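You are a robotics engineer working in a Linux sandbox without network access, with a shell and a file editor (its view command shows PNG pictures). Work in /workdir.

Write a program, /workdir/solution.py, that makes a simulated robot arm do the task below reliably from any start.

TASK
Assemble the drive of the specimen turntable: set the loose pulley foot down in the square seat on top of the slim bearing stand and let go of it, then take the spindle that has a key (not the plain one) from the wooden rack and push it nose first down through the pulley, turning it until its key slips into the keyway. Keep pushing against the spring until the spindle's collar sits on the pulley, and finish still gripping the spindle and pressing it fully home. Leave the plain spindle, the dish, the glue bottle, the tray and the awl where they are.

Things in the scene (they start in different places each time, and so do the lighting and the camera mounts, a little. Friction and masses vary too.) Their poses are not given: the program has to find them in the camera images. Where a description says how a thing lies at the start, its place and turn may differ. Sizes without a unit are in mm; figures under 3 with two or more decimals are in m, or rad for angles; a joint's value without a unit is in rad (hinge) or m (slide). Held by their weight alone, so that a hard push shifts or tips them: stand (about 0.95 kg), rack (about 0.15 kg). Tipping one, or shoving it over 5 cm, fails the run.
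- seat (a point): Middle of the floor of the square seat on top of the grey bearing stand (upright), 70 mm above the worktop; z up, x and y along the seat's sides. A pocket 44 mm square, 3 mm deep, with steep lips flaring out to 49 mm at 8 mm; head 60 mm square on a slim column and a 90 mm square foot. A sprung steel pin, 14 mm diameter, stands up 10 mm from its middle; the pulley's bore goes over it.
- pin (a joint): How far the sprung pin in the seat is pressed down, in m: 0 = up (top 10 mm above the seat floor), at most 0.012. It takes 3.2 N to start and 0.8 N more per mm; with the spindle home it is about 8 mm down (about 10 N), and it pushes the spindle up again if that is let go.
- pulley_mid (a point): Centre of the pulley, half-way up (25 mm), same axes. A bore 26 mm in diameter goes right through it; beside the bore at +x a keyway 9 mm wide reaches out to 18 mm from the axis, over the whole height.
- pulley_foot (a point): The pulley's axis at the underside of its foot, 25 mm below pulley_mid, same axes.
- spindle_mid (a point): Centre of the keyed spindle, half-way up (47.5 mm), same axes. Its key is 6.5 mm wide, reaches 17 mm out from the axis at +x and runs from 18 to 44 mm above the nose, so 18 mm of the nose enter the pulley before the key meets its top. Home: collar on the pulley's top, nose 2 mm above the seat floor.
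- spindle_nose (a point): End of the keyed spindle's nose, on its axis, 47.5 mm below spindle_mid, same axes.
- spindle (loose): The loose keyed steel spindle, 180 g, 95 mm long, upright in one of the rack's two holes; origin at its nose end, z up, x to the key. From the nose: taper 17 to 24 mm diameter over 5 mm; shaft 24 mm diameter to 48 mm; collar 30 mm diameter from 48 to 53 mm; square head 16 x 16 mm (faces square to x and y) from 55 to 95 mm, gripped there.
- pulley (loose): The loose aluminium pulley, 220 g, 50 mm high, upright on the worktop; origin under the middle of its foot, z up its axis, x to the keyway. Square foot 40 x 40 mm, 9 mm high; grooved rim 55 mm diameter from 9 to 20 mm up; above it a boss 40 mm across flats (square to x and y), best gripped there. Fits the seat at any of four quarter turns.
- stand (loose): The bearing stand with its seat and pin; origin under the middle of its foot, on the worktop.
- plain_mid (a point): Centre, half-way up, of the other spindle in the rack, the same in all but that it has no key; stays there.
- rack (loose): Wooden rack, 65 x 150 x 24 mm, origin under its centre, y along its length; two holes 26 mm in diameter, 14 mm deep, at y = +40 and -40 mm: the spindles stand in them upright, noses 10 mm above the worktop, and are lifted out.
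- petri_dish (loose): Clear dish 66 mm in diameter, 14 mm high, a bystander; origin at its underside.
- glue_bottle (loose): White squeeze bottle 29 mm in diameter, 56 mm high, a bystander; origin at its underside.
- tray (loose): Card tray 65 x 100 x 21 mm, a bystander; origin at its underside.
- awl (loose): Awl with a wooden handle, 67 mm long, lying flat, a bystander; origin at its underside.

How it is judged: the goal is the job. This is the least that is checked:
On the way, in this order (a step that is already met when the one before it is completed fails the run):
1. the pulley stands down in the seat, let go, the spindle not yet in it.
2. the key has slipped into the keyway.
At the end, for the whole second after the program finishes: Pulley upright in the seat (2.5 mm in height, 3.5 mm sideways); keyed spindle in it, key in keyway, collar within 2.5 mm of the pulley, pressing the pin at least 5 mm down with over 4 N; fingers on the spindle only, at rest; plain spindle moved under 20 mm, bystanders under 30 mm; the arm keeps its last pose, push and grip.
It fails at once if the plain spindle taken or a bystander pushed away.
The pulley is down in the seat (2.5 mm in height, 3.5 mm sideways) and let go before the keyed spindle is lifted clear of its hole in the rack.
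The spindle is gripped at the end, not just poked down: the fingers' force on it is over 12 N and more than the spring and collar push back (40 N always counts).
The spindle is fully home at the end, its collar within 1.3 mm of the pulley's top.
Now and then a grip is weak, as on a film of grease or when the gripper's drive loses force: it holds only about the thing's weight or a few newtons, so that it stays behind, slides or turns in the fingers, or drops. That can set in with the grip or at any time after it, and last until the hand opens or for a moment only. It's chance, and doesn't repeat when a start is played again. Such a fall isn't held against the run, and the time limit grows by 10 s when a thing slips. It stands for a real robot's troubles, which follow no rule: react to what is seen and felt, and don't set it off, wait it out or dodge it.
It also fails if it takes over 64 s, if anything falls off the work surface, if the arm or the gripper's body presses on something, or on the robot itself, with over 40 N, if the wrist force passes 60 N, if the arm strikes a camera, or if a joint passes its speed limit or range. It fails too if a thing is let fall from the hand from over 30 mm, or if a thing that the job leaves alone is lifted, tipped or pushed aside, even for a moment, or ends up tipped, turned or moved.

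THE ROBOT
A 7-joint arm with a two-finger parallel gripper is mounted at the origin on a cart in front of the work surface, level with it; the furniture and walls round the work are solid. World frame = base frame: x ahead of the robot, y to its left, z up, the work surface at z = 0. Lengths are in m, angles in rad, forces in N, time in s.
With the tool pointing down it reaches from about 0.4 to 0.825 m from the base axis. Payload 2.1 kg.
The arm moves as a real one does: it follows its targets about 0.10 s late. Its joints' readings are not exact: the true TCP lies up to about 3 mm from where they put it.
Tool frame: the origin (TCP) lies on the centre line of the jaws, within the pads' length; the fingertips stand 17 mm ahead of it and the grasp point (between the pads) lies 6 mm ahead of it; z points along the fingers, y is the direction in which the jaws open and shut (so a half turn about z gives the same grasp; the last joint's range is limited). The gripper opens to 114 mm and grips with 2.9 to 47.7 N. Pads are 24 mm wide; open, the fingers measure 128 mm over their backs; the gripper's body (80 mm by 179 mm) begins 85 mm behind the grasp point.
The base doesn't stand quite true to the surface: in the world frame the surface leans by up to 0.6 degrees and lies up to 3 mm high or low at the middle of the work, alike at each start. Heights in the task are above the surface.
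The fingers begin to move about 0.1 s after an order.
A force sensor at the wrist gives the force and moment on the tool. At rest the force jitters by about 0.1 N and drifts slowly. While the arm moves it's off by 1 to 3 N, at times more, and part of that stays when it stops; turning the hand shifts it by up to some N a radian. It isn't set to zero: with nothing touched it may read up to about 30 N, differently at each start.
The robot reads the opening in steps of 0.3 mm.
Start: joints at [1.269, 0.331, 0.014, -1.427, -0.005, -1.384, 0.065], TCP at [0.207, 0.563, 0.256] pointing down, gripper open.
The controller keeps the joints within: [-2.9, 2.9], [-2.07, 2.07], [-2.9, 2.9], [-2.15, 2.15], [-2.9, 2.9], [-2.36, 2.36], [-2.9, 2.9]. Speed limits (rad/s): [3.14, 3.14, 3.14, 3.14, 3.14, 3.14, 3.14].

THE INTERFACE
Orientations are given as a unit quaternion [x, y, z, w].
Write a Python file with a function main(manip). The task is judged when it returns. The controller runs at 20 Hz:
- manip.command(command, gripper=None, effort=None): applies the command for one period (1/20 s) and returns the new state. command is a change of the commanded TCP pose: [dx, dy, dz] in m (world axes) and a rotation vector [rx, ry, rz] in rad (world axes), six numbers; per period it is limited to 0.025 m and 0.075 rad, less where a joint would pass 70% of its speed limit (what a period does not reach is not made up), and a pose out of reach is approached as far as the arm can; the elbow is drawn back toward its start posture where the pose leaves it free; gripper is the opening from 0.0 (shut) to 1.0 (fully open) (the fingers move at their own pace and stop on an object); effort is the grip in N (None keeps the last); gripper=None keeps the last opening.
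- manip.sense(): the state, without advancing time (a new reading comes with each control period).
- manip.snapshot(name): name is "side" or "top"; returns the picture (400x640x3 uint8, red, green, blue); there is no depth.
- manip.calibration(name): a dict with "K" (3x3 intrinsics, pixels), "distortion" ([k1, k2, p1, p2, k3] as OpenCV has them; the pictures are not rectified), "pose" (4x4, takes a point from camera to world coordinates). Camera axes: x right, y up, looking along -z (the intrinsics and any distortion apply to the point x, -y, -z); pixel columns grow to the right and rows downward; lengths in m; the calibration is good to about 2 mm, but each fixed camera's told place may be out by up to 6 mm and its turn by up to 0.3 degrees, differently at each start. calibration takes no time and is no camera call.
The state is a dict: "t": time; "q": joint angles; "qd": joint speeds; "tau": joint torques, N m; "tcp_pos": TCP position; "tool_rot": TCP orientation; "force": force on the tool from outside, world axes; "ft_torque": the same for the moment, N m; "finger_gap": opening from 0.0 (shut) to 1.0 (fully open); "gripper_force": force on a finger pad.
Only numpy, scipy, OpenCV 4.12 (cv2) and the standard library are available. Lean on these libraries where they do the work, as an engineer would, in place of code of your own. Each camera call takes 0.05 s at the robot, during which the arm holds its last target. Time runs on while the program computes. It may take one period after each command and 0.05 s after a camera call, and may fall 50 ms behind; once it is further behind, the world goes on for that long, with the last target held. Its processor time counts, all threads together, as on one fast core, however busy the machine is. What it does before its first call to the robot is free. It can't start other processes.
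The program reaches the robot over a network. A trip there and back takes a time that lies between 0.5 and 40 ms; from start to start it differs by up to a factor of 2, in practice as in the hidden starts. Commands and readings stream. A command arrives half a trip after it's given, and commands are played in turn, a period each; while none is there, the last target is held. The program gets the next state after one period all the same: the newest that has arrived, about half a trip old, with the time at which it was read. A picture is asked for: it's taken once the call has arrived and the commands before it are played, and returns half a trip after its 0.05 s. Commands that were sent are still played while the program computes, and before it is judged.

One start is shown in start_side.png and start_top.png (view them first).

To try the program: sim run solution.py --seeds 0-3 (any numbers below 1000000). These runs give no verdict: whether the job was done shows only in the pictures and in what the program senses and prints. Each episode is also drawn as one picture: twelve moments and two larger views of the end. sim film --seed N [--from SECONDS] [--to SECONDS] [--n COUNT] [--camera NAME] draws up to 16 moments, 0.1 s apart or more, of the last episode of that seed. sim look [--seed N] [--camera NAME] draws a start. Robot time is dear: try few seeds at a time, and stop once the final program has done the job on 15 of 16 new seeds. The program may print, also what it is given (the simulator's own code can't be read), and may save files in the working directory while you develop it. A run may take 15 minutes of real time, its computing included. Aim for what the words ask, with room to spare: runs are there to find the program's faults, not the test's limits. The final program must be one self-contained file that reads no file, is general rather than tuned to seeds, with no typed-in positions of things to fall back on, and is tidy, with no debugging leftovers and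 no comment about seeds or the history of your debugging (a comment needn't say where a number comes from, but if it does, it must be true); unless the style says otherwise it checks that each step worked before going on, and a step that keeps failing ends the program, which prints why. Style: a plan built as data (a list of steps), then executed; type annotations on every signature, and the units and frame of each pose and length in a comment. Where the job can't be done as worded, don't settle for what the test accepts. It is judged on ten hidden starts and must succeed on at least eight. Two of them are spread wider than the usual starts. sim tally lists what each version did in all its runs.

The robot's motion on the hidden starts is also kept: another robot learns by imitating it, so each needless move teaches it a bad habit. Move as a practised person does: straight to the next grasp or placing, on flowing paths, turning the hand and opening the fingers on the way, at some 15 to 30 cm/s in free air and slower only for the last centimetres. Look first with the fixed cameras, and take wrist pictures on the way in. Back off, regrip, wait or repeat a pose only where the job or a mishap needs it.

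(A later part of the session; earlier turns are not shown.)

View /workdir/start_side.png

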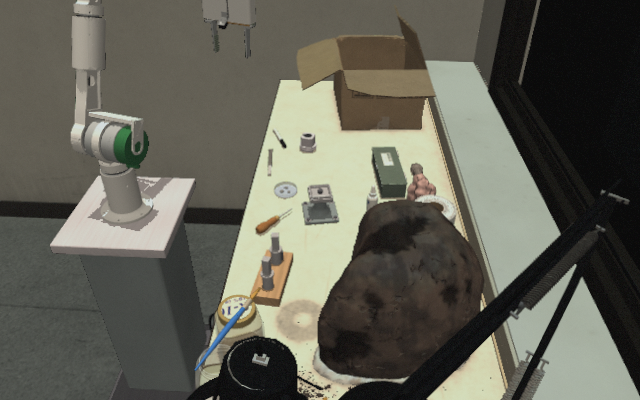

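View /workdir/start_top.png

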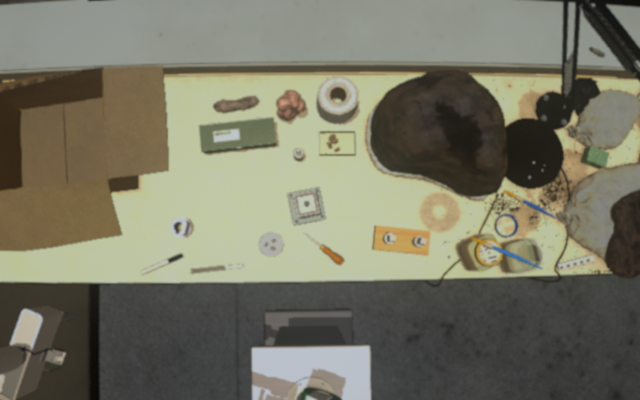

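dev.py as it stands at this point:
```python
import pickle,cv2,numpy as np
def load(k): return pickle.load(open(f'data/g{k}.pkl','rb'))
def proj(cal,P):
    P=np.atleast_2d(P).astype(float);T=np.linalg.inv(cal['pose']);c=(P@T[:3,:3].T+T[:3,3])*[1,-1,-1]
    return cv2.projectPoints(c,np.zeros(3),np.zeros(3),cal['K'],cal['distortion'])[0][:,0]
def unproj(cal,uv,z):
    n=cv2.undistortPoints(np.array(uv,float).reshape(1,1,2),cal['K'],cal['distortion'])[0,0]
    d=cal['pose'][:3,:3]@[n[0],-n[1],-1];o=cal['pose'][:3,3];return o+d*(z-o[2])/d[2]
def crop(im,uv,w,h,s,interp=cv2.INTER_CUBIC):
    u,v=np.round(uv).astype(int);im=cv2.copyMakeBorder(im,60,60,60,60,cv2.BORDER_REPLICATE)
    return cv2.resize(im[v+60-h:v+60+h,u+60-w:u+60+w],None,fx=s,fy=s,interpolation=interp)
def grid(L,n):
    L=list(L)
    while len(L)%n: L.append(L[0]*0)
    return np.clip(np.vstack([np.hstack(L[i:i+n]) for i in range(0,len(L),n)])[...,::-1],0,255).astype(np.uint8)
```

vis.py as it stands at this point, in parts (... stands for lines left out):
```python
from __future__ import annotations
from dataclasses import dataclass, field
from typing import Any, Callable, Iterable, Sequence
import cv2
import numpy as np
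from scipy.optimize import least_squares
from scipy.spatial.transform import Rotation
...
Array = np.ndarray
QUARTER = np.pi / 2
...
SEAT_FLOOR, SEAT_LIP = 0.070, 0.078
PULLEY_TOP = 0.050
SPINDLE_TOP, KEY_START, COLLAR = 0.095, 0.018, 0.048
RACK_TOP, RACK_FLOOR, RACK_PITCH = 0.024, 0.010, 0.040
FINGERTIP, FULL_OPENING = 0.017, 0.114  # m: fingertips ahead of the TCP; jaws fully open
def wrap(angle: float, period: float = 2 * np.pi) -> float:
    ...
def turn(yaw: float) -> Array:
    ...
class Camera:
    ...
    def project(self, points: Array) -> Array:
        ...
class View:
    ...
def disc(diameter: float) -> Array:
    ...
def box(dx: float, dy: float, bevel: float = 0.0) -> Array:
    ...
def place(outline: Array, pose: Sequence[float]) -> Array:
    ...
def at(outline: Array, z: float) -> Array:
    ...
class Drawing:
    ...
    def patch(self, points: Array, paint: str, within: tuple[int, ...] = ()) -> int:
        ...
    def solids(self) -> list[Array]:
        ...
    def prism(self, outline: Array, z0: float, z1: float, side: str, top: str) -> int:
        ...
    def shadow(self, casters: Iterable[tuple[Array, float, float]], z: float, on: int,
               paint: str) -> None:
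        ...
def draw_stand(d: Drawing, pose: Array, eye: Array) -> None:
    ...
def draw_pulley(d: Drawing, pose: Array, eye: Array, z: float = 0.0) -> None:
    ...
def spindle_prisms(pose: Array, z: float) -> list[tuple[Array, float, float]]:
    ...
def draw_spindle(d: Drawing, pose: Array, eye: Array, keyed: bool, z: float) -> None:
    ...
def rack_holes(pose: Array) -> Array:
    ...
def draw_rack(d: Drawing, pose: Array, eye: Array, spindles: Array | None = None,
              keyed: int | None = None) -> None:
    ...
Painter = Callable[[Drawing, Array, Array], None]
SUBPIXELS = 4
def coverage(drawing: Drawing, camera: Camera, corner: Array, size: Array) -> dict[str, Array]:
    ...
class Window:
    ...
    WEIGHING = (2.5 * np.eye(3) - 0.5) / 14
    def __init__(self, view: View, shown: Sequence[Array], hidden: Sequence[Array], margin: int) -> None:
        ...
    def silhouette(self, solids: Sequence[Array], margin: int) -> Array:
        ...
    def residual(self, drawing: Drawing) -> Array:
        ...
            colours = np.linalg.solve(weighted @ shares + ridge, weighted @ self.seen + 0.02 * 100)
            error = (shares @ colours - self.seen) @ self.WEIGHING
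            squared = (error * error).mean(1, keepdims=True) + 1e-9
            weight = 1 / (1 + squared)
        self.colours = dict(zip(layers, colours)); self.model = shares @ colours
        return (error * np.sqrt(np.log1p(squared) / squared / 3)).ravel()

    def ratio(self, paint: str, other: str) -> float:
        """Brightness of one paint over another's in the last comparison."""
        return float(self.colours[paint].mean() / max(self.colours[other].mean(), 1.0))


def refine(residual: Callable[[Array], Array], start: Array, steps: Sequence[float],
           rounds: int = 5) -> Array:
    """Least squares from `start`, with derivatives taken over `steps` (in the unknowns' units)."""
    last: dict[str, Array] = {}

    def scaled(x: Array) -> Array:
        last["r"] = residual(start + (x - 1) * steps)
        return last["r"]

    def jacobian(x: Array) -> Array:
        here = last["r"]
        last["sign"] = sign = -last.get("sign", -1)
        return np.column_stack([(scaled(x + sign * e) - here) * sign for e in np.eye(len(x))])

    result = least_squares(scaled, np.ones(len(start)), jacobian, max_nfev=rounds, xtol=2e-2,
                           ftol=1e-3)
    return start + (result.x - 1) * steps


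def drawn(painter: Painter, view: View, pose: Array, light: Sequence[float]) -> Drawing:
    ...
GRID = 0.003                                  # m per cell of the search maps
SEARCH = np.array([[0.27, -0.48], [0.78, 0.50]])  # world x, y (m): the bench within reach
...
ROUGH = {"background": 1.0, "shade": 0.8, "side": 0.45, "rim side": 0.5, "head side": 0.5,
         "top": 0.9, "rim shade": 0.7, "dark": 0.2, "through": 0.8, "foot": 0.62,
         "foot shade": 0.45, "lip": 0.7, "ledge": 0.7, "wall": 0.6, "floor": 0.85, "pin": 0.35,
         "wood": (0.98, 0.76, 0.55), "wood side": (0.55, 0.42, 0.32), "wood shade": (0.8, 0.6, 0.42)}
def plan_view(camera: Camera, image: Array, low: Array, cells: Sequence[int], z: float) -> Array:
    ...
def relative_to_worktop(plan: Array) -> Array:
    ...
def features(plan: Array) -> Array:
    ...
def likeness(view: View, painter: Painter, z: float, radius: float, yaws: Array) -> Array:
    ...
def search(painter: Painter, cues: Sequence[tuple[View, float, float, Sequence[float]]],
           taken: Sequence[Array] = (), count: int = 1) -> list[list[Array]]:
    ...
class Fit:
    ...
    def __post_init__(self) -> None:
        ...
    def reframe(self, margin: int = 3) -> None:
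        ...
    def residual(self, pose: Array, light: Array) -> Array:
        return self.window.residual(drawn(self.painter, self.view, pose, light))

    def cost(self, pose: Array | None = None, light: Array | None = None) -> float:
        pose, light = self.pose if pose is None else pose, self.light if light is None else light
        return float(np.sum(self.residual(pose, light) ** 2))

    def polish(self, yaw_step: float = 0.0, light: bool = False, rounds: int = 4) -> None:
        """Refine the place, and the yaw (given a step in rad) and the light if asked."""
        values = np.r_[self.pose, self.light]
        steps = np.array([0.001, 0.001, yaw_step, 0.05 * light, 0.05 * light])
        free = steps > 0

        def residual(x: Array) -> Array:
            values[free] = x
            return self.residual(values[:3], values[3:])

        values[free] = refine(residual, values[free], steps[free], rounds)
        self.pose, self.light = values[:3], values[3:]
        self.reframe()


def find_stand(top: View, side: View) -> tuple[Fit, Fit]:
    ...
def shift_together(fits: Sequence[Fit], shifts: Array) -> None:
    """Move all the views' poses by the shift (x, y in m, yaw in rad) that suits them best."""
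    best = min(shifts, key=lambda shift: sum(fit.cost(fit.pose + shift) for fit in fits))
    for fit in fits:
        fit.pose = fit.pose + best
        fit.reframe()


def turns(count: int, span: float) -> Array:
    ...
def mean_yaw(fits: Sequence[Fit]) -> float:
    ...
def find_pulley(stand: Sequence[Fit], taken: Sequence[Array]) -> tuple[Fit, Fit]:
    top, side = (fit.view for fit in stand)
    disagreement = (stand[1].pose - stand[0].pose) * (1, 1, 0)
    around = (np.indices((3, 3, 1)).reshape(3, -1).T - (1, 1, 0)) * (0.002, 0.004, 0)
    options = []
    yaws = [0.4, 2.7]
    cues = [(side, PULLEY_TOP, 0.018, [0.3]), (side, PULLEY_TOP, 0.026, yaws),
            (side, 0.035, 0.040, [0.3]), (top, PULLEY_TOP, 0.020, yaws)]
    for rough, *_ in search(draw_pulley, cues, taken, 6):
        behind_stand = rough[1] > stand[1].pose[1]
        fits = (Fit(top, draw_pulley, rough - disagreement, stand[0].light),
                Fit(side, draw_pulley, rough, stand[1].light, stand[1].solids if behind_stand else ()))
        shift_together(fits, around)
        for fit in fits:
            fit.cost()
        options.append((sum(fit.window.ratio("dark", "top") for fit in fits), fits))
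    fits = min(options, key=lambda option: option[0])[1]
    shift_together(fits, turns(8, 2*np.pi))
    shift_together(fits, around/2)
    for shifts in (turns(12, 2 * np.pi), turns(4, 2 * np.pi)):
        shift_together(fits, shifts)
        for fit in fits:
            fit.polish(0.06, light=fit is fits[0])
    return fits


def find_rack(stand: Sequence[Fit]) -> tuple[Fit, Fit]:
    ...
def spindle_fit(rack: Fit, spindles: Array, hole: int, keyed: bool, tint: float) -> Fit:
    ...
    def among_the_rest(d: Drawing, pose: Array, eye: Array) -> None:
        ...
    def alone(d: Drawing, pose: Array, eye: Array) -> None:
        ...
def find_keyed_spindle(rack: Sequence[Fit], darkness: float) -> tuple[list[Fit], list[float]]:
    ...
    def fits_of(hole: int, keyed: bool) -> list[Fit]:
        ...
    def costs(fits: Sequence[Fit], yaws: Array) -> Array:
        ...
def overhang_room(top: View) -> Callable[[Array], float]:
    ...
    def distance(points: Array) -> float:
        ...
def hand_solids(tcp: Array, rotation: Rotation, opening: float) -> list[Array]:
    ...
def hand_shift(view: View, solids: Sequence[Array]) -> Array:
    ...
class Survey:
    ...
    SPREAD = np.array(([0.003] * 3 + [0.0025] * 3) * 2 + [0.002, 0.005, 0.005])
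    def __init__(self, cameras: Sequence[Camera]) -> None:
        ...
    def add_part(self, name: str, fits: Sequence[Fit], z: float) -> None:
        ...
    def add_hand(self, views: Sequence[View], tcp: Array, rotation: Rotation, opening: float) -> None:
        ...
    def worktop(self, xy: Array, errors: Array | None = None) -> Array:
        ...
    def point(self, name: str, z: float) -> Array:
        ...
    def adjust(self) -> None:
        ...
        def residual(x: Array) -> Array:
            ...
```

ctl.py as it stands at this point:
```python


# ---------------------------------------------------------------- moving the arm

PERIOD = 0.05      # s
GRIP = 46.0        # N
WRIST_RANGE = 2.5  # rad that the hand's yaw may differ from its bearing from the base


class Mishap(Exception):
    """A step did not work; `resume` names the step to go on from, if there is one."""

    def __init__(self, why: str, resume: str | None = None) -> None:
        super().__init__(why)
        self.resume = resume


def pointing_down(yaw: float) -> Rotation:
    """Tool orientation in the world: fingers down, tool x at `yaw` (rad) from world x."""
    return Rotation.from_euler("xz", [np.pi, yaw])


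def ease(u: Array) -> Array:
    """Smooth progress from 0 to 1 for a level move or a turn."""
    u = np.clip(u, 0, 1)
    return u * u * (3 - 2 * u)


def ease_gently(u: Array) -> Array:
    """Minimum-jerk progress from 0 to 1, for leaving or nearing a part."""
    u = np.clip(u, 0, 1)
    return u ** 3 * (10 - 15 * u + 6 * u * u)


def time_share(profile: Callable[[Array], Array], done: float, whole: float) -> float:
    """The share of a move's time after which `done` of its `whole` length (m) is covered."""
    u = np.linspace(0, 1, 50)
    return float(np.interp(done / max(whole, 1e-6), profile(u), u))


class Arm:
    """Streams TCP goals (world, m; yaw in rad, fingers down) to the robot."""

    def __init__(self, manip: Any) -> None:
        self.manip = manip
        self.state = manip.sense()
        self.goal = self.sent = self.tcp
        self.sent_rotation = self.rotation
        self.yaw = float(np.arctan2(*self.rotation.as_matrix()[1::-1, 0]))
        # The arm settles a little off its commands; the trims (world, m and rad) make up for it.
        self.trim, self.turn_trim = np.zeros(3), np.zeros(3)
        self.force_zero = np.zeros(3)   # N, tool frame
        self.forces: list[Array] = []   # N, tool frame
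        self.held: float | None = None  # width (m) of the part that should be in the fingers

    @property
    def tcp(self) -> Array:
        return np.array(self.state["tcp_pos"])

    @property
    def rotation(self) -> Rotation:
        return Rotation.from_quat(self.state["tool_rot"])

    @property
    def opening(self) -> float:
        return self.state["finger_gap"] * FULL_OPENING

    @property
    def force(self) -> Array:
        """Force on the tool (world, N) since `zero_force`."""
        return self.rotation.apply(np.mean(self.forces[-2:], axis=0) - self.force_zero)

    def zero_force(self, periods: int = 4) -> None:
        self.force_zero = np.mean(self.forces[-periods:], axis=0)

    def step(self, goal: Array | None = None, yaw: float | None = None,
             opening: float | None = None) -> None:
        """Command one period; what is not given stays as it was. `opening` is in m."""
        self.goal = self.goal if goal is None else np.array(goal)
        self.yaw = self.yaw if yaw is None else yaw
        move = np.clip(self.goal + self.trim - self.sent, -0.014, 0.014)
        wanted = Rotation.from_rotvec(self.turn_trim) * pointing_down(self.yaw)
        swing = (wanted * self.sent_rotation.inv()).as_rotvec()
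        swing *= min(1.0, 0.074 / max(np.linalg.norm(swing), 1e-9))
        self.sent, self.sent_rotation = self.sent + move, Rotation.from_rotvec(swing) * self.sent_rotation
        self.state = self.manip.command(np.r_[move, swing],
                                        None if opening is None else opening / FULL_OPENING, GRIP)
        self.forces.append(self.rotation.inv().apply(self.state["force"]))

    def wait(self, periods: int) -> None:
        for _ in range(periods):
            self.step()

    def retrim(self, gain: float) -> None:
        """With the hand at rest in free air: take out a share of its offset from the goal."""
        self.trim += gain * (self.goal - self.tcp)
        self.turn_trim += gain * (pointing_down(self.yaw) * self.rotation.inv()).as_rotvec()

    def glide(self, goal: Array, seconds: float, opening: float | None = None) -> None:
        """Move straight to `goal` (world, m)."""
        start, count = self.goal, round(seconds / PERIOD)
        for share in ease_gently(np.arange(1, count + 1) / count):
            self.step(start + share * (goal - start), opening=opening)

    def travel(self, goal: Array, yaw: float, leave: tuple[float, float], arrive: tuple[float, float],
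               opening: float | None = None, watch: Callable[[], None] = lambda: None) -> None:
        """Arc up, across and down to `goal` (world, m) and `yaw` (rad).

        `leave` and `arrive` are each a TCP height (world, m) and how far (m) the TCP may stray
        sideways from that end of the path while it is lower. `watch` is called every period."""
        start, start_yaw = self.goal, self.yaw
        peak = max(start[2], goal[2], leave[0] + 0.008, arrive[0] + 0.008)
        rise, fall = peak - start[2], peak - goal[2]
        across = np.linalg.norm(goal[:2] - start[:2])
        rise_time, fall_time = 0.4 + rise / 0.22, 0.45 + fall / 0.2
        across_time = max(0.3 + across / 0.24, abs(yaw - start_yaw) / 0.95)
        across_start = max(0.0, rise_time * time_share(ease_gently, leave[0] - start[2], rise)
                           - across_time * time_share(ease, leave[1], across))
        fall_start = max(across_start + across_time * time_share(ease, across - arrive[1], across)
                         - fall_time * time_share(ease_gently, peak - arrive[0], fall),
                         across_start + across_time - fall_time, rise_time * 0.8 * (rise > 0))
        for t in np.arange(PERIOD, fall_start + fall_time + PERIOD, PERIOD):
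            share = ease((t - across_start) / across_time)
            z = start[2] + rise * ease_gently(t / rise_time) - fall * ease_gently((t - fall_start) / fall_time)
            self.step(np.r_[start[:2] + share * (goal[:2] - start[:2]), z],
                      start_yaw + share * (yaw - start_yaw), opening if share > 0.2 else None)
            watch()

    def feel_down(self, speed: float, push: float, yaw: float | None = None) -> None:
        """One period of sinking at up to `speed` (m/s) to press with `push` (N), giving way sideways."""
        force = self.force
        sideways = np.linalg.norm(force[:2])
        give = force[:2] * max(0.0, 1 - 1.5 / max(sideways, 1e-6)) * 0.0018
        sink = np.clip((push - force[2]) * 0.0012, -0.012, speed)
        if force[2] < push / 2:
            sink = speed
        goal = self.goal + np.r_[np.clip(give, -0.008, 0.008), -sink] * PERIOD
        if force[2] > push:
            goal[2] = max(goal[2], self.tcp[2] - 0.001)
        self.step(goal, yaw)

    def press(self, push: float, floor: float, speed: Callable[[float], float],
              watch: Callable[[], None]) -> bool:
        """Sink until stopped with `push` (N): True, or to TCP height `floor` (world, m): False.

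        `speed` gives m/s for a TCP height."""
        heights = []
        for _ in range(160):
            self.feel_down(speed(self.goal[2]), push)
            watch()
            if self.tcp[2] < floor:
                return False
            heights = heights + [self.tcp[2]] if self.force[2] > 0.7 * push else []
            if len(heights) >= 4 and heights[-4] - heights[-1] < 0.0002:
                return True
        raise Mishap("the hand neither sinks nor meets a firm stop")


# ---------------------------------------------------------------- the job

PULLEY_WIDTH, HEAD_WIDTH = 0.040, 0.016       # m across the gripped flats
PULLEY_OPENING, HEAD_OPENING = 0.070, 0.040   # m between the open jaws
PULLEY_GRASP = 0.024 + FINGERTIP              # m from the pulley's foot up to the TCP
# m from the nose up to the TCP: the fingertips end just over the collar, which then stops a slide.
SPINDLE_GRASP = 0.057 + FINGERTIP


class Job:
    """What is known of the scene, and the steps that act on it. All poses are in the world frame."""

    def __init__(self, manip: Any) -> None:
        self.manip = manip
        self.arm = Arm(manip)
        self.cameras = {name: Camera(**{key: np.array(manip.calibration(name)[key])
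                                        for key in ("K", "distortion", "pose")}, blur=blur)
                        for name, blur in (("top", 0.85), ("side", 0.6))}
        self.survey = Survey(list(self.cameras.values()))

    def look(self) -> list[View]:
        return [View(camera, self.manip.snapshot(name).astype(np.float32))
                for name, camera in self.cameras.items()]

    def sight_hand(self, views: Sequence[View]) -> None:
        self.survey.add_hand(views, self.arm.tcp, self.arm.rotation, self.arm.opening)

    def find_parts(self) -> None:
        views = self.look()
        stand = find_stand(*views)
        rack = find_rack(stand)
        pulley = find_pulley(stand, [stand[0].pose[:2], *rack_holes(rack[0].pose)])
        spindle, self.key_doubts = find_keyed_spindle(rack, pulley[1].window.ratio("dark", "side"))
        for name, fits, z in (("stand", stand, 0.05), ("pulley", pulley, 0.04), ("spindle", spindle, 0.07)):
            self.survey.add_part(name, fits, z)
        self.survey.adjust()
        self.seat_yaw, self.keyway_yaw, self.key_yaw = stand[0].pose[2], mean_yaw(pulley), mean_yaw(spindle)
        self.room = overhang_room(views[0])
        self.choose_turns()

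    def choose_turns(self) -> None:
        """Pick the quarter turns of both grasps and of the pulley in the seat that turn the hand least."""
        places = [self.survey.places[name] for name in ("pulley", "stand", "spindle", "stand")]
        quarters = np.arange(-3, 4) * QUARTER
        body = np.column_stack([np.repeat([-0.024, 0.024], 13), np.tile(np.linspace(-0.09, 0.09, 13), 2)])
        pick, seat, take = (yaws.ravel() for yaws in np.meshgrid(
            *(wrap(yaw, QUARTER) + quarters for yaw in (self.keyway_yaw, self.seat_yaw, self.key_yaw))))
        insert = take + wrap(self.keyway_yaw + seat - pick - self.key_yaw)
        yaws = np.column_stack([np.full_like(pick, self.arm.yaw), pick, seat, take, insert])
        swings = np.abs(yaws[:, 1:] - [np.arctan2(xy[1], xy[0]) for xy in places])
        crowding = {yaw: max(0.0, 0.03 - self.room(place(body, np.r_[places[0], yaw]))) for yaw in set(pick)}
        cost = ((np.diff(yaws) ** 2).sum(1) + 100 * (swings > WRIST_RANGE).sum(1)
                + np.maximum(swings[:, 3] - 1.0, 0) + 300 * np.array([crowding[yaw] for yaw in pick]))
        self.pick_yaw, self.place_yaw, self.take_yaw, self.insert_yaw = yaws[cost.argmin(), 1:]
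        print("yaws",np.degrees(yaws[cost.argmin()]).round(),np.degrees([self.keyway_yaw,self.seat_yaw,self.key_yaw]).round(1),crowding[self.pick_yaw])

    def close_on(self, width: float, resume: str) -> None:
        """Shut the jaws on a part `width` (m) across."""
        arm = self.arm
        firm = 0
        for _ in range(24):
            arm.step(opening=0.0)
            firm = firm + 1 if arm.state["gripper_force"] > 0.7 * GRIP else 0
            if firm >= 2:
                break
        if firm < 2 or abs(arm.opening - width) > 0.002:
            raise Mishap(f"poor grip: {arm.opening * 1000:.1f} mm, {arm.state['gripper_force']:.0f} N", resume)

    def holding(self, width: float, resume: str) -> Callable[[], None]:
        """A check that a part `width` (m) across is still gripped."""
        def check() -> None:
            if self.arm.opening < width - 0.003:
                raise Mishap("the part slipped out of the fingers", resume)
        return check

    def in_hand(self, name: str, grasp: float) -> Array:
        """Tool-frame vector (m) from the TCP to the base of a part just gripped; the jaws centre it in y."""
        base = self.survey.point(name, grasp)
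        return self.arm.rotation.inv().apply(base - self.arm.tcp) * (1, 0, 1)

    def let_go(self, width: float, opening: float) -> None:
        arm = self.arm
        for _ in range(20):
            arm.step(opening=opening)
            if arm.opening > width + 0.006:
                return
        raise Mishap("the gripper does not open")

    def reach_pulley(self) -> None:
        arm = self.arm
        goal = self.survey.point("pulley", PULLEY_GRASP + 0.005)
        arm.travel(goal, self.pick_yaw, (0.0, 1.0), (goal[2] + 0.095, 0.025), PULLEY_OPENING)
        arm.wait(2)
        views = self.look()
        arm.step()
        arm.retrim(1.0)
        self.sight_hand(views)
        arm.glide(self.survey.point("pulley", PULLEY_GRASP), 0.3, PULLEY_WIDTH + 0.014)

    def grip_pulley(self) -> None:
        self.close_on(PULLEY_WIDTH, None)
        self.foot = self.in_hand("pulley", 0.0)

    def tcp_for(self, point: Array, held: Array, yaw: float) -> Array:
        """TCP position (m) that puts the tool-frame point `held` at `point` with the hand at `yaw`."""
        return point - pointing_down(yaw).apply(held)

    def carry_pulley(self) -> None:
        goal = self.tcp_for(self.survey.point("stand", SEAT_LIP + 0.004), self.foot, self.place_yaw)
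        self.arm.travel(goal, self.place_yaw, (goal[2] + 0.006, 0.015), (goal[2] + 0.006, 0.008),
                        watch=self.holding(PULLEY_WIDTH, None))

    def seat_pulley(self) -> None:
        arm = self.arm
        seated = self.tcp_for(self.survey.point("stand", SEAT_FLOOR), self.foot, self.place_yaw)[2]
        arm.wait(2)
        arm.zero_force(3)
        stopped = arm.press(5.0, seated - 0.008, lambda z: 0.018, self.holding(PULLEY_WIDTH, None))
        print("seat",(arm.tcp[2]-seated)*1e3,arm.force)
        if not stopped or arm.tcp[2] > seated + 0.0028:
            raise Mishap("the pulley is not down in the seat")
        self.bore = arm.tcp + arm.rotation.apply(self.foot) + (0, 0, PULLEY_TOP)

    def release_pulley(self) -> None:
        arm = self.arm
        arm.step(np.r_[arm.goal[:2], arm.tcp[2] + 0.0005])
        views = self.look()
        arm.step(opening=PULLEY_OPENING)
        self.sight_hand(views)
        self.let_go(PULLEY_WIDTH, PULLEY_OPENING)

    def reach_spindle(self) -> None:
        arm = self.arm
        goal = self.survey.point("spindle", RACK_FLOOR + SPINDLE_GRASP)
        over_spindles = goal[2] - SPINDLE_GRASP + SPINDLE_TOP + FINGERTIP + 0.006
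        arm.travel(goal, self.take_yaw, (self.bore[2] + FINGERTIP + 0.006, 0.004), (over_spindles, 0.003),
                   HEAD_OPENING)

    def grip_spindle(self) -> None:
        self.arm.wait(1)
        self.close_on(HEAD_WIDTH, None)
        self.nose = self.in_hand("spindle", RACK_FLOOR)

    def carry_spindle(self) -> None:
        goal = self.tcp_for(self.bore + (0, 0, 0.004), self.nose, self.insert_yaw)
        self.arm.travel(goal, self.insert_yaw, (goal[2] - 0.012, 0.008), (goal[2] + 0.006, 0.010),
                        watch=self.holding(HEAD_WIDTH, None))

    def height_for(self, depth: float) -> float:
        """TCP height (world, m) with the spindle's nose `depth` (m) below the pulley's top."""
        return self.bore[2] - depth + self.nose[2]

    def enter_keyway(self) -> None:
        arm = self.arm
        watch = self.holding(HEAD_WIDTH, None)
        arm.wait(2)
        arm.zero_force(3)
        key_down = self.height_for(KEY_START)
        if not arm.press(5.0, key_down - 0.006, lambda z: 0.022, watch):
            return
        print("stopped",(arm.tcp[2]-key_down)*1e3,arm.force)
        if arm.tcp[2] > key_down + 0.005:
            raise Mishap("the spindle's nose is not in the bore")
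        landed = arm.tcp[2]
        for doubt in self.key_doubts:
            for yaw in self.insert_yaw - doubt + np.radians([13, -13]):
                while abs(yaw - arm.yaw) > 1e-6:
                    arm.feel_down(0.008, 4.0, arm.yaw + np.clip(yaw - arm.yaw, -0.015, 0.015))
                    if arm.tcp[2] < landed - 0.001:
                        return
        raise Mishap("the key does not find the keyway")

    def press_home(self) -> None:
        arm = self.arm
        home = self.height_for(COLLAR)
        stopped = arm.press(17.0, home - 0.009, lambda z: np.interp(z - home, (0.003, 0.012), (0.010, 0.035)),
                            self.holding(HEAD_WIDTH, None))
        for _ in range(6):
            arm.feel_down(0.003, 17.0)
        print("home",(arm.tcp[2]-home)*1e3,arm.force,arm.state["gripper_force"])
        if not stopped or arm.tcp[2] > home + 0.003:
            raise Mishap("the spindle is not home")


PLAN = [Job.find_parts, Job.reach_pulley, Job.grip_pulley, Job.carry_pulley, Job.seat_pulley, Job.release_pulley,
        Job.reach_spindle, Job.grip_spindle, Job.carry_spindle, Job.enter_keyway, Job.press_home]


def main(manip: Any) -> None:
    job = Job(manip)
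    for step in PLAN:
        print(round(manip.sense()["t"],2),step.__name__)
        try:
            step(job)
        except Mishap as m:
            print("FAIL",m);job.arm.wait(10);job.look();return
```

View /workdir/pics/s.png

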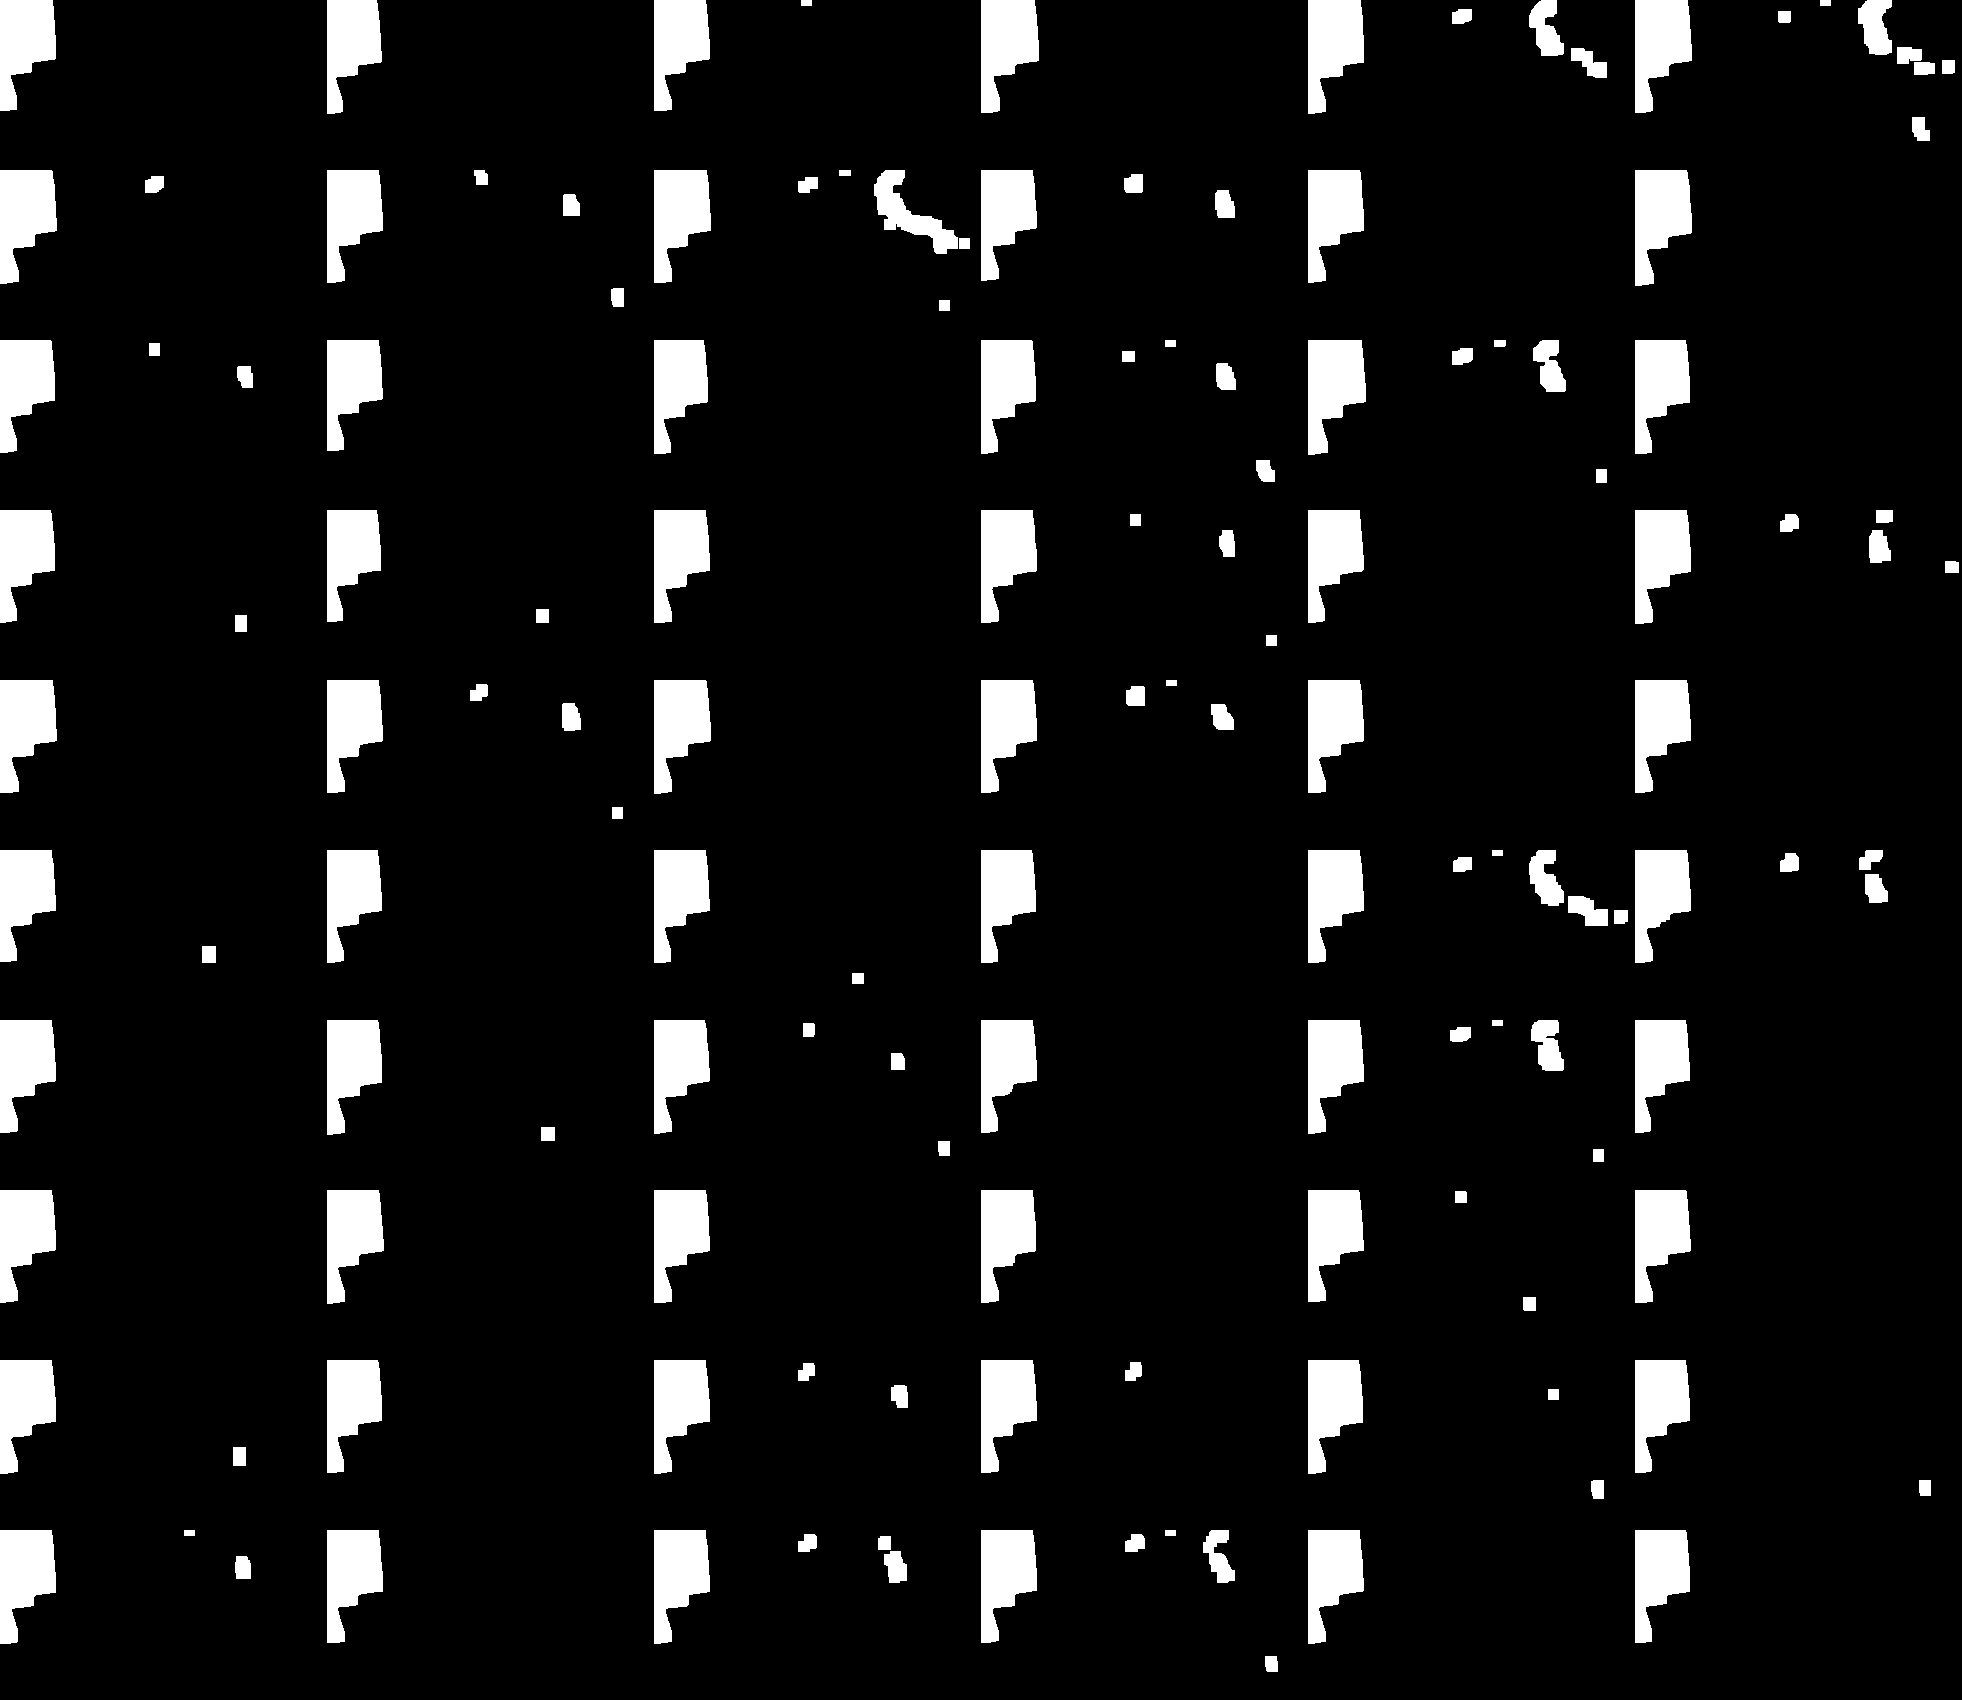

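```bash
cd /workdir; python - <<'E'
s=open('vis.py').read()
a=s.index("    def ratio(");b=s.index("def refine(")
s=s[:a].rstrip()+"\n\n\n"+s[b:]
s=s.replace("    def polish(",'''    def ratio(self, paint: str, other: str) -> float:
        """Brightness of one paint over another's."""
        self.cost()
        return float(self.window.colours[paint].mean() / max(self.window.colours[other].mean(), 1.0))

    def polish(''').replace("""        for fit in fits:
            fit.cost()
""","").replace("fit.window.ratio","fit.ratio")
open('vis.py','w').write(s)
E
sed -i 's/.window.ratio/.ratio/' ctl.py; cat vis.py ctl.py > build.py
cat > stub.py <<'E'
import sys,numpy as np;from dev import load;import build as B
from scipy.spatial.transform import Rotation as R
class M:
    def __init__(s,k): s.d=load(k);s.s=dict(load(0)['state']);s.g=1
    def sense(s): return dict(s.s)
    def calibration(s,n): return s.d[n+'_cal']
    def snapshot(s,n): return s.d[n][0]
    def command(s,c,g=None,e=None):
        t=s.s;t['t']+=.05;t['tcp_pos']=t['tcp_pos']+c[:3];t['tool_rot']=(R.from_rotvec(c[3:])*R.from_quat(t['tool_rot'])).as_quat()
        if g is not None:s.g=g
        w=(.04 if t['t']<6 else .016)/.114;t['finger_gap']=max(s.g,w);t['gripper_force']=46*(s.g<w);return dict(t)
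if __name__=='__main__': B.main(M(0))
E
python stub.py && cat build.py wrap.py > trial.py && sim run trial.py --seeds 0-1
```

```text
0.0 find_parts
key [(-50, 1, -49), (39, 0, 64), (50, 1, 50), (53, 1, 124)]
survey {'stand': [545.4, 94.3], 'pulley': [469.0, 289.0], 'spindle': [452.1, -129.3]} [0.1 0.5 3.5] 0.5
yaws [ 70.  14.  73.  42. -17.] [193.6  72.8 -48.3] 0.0
0.0 reach_pulley
survey {'stand': [553.1, 92.1], 'pulley': [477.1, 286.5], 'spindle': [459.6, -131.0]} [2.1 0.1 4.1] 4.2
2.8 grip_pulley
2.9 carry_pulley
4.65 seat_pulley
seat -8.69999999999997 [0. 0. 0.]
FAIL the pulley is not down in the seat
seed 0: ran (16.3 s, 0.79 s of it while the program computed)
  peaks (forces smoothed over 0.04 s; joint_speed as a share of its limit): {'wrist_N': 16.54, 'joint_speed': 0.59}
  printed:
    log e67f6
    0.0 find_parts
    key [(-54, 1, -48), (41, 1, 50), (44, 0, 67), (50, 1, 124)]
    survey {'stand': [545.6, 94.7], 'pulley': [469.1, 289.2], 'spindle': [452.0, -129.2]} [0.1 0.2 3.4] 0.6
    yaws [ 70.  13.  73.  44. -17.] [193.4  73.  -45.9] 0.0
    0.89 reach_pulley
    survey {'stand': [543.8, 96.0], 'pulley': [467.2, 290.6], 'spindle': [450.3, -128.0]} [-0.1  0.3  3.7] 0.7
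    3.8 grip_pulley
    4.1 carry_pulley
    5.85 seat_pulley
    seat 0.44029795822772555 [-0.79  1.19  7.99]
    6.9 release_pulley
    survey {'stand': [543.4, 96.2], 'pulley': [466.9, 290.8], 'spindle': [449.9, -127.7]} [-0.3  0.3  4. ] 1.7
    7.25 reach_spindle
    9.25 grip_spindle
    9.7 carry_spindle
    11.65 enter_keyway
    13.15 press_home
    home -0.4410670027258923 [-1.19  0.81 12.61] 47.56776873386116
seed 1: ran (16.76 s, 1.29 s of it while the program computed)
  peaks (forces smoothed over 0.04 s; joint_speed as a share of its limit): {'wrist_N': 15.94, 'joint_speed': 0.33}
  printed:
    log 92fe5
    0.0 find_parts
    key [(-114, 0, -1), (36, 1, 75), (40, 0, 89), (44, 0, -91)]
    survey {'stand': [550.1, 69.2], 'pulley': [454.6, 231.3], 'spindle': [477.3, -180.6]} [-1.   1.2  4.1] 0.7
    yaws [ 70.  83. 106.  89. 106.] [352.8  15.6  -1.3] 0.0
    1.4 reach_pulley
    survey {'stand': [550.1, 69.0], 'pulley': [454.6, 231.0], 'spindle': [477.3, -180.7]} [-0.5  1.1  4.3] 0.7
    4.4 grip_pulley
    4.7 carry_pulley
    6.35 seat_pulley
    seat 0.37816284017173907 [-0.57  0.29  9.14]
    7.4 release_pulley
    survey {'stand': [550.5, 68.2], 'pulley': [455.0, 230.3], 'spindle': [477.7, -181.6]} [-0.1  1.   4. ] 0.9
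    7.76 reach_spindle
    9.81 grip_spindle
    10.26 carry_spindle
    12.26 enter_keyway
    13.71 press_home
    home -0.12406234223158452 [-2.77  0.17 17.36] 46.888833647412866
seed 0 drawn, picture: /workdir/pics/film_25_0.png
seed 1 drawn, picture: /workdir/pics/film_25_1.png
2 run
```

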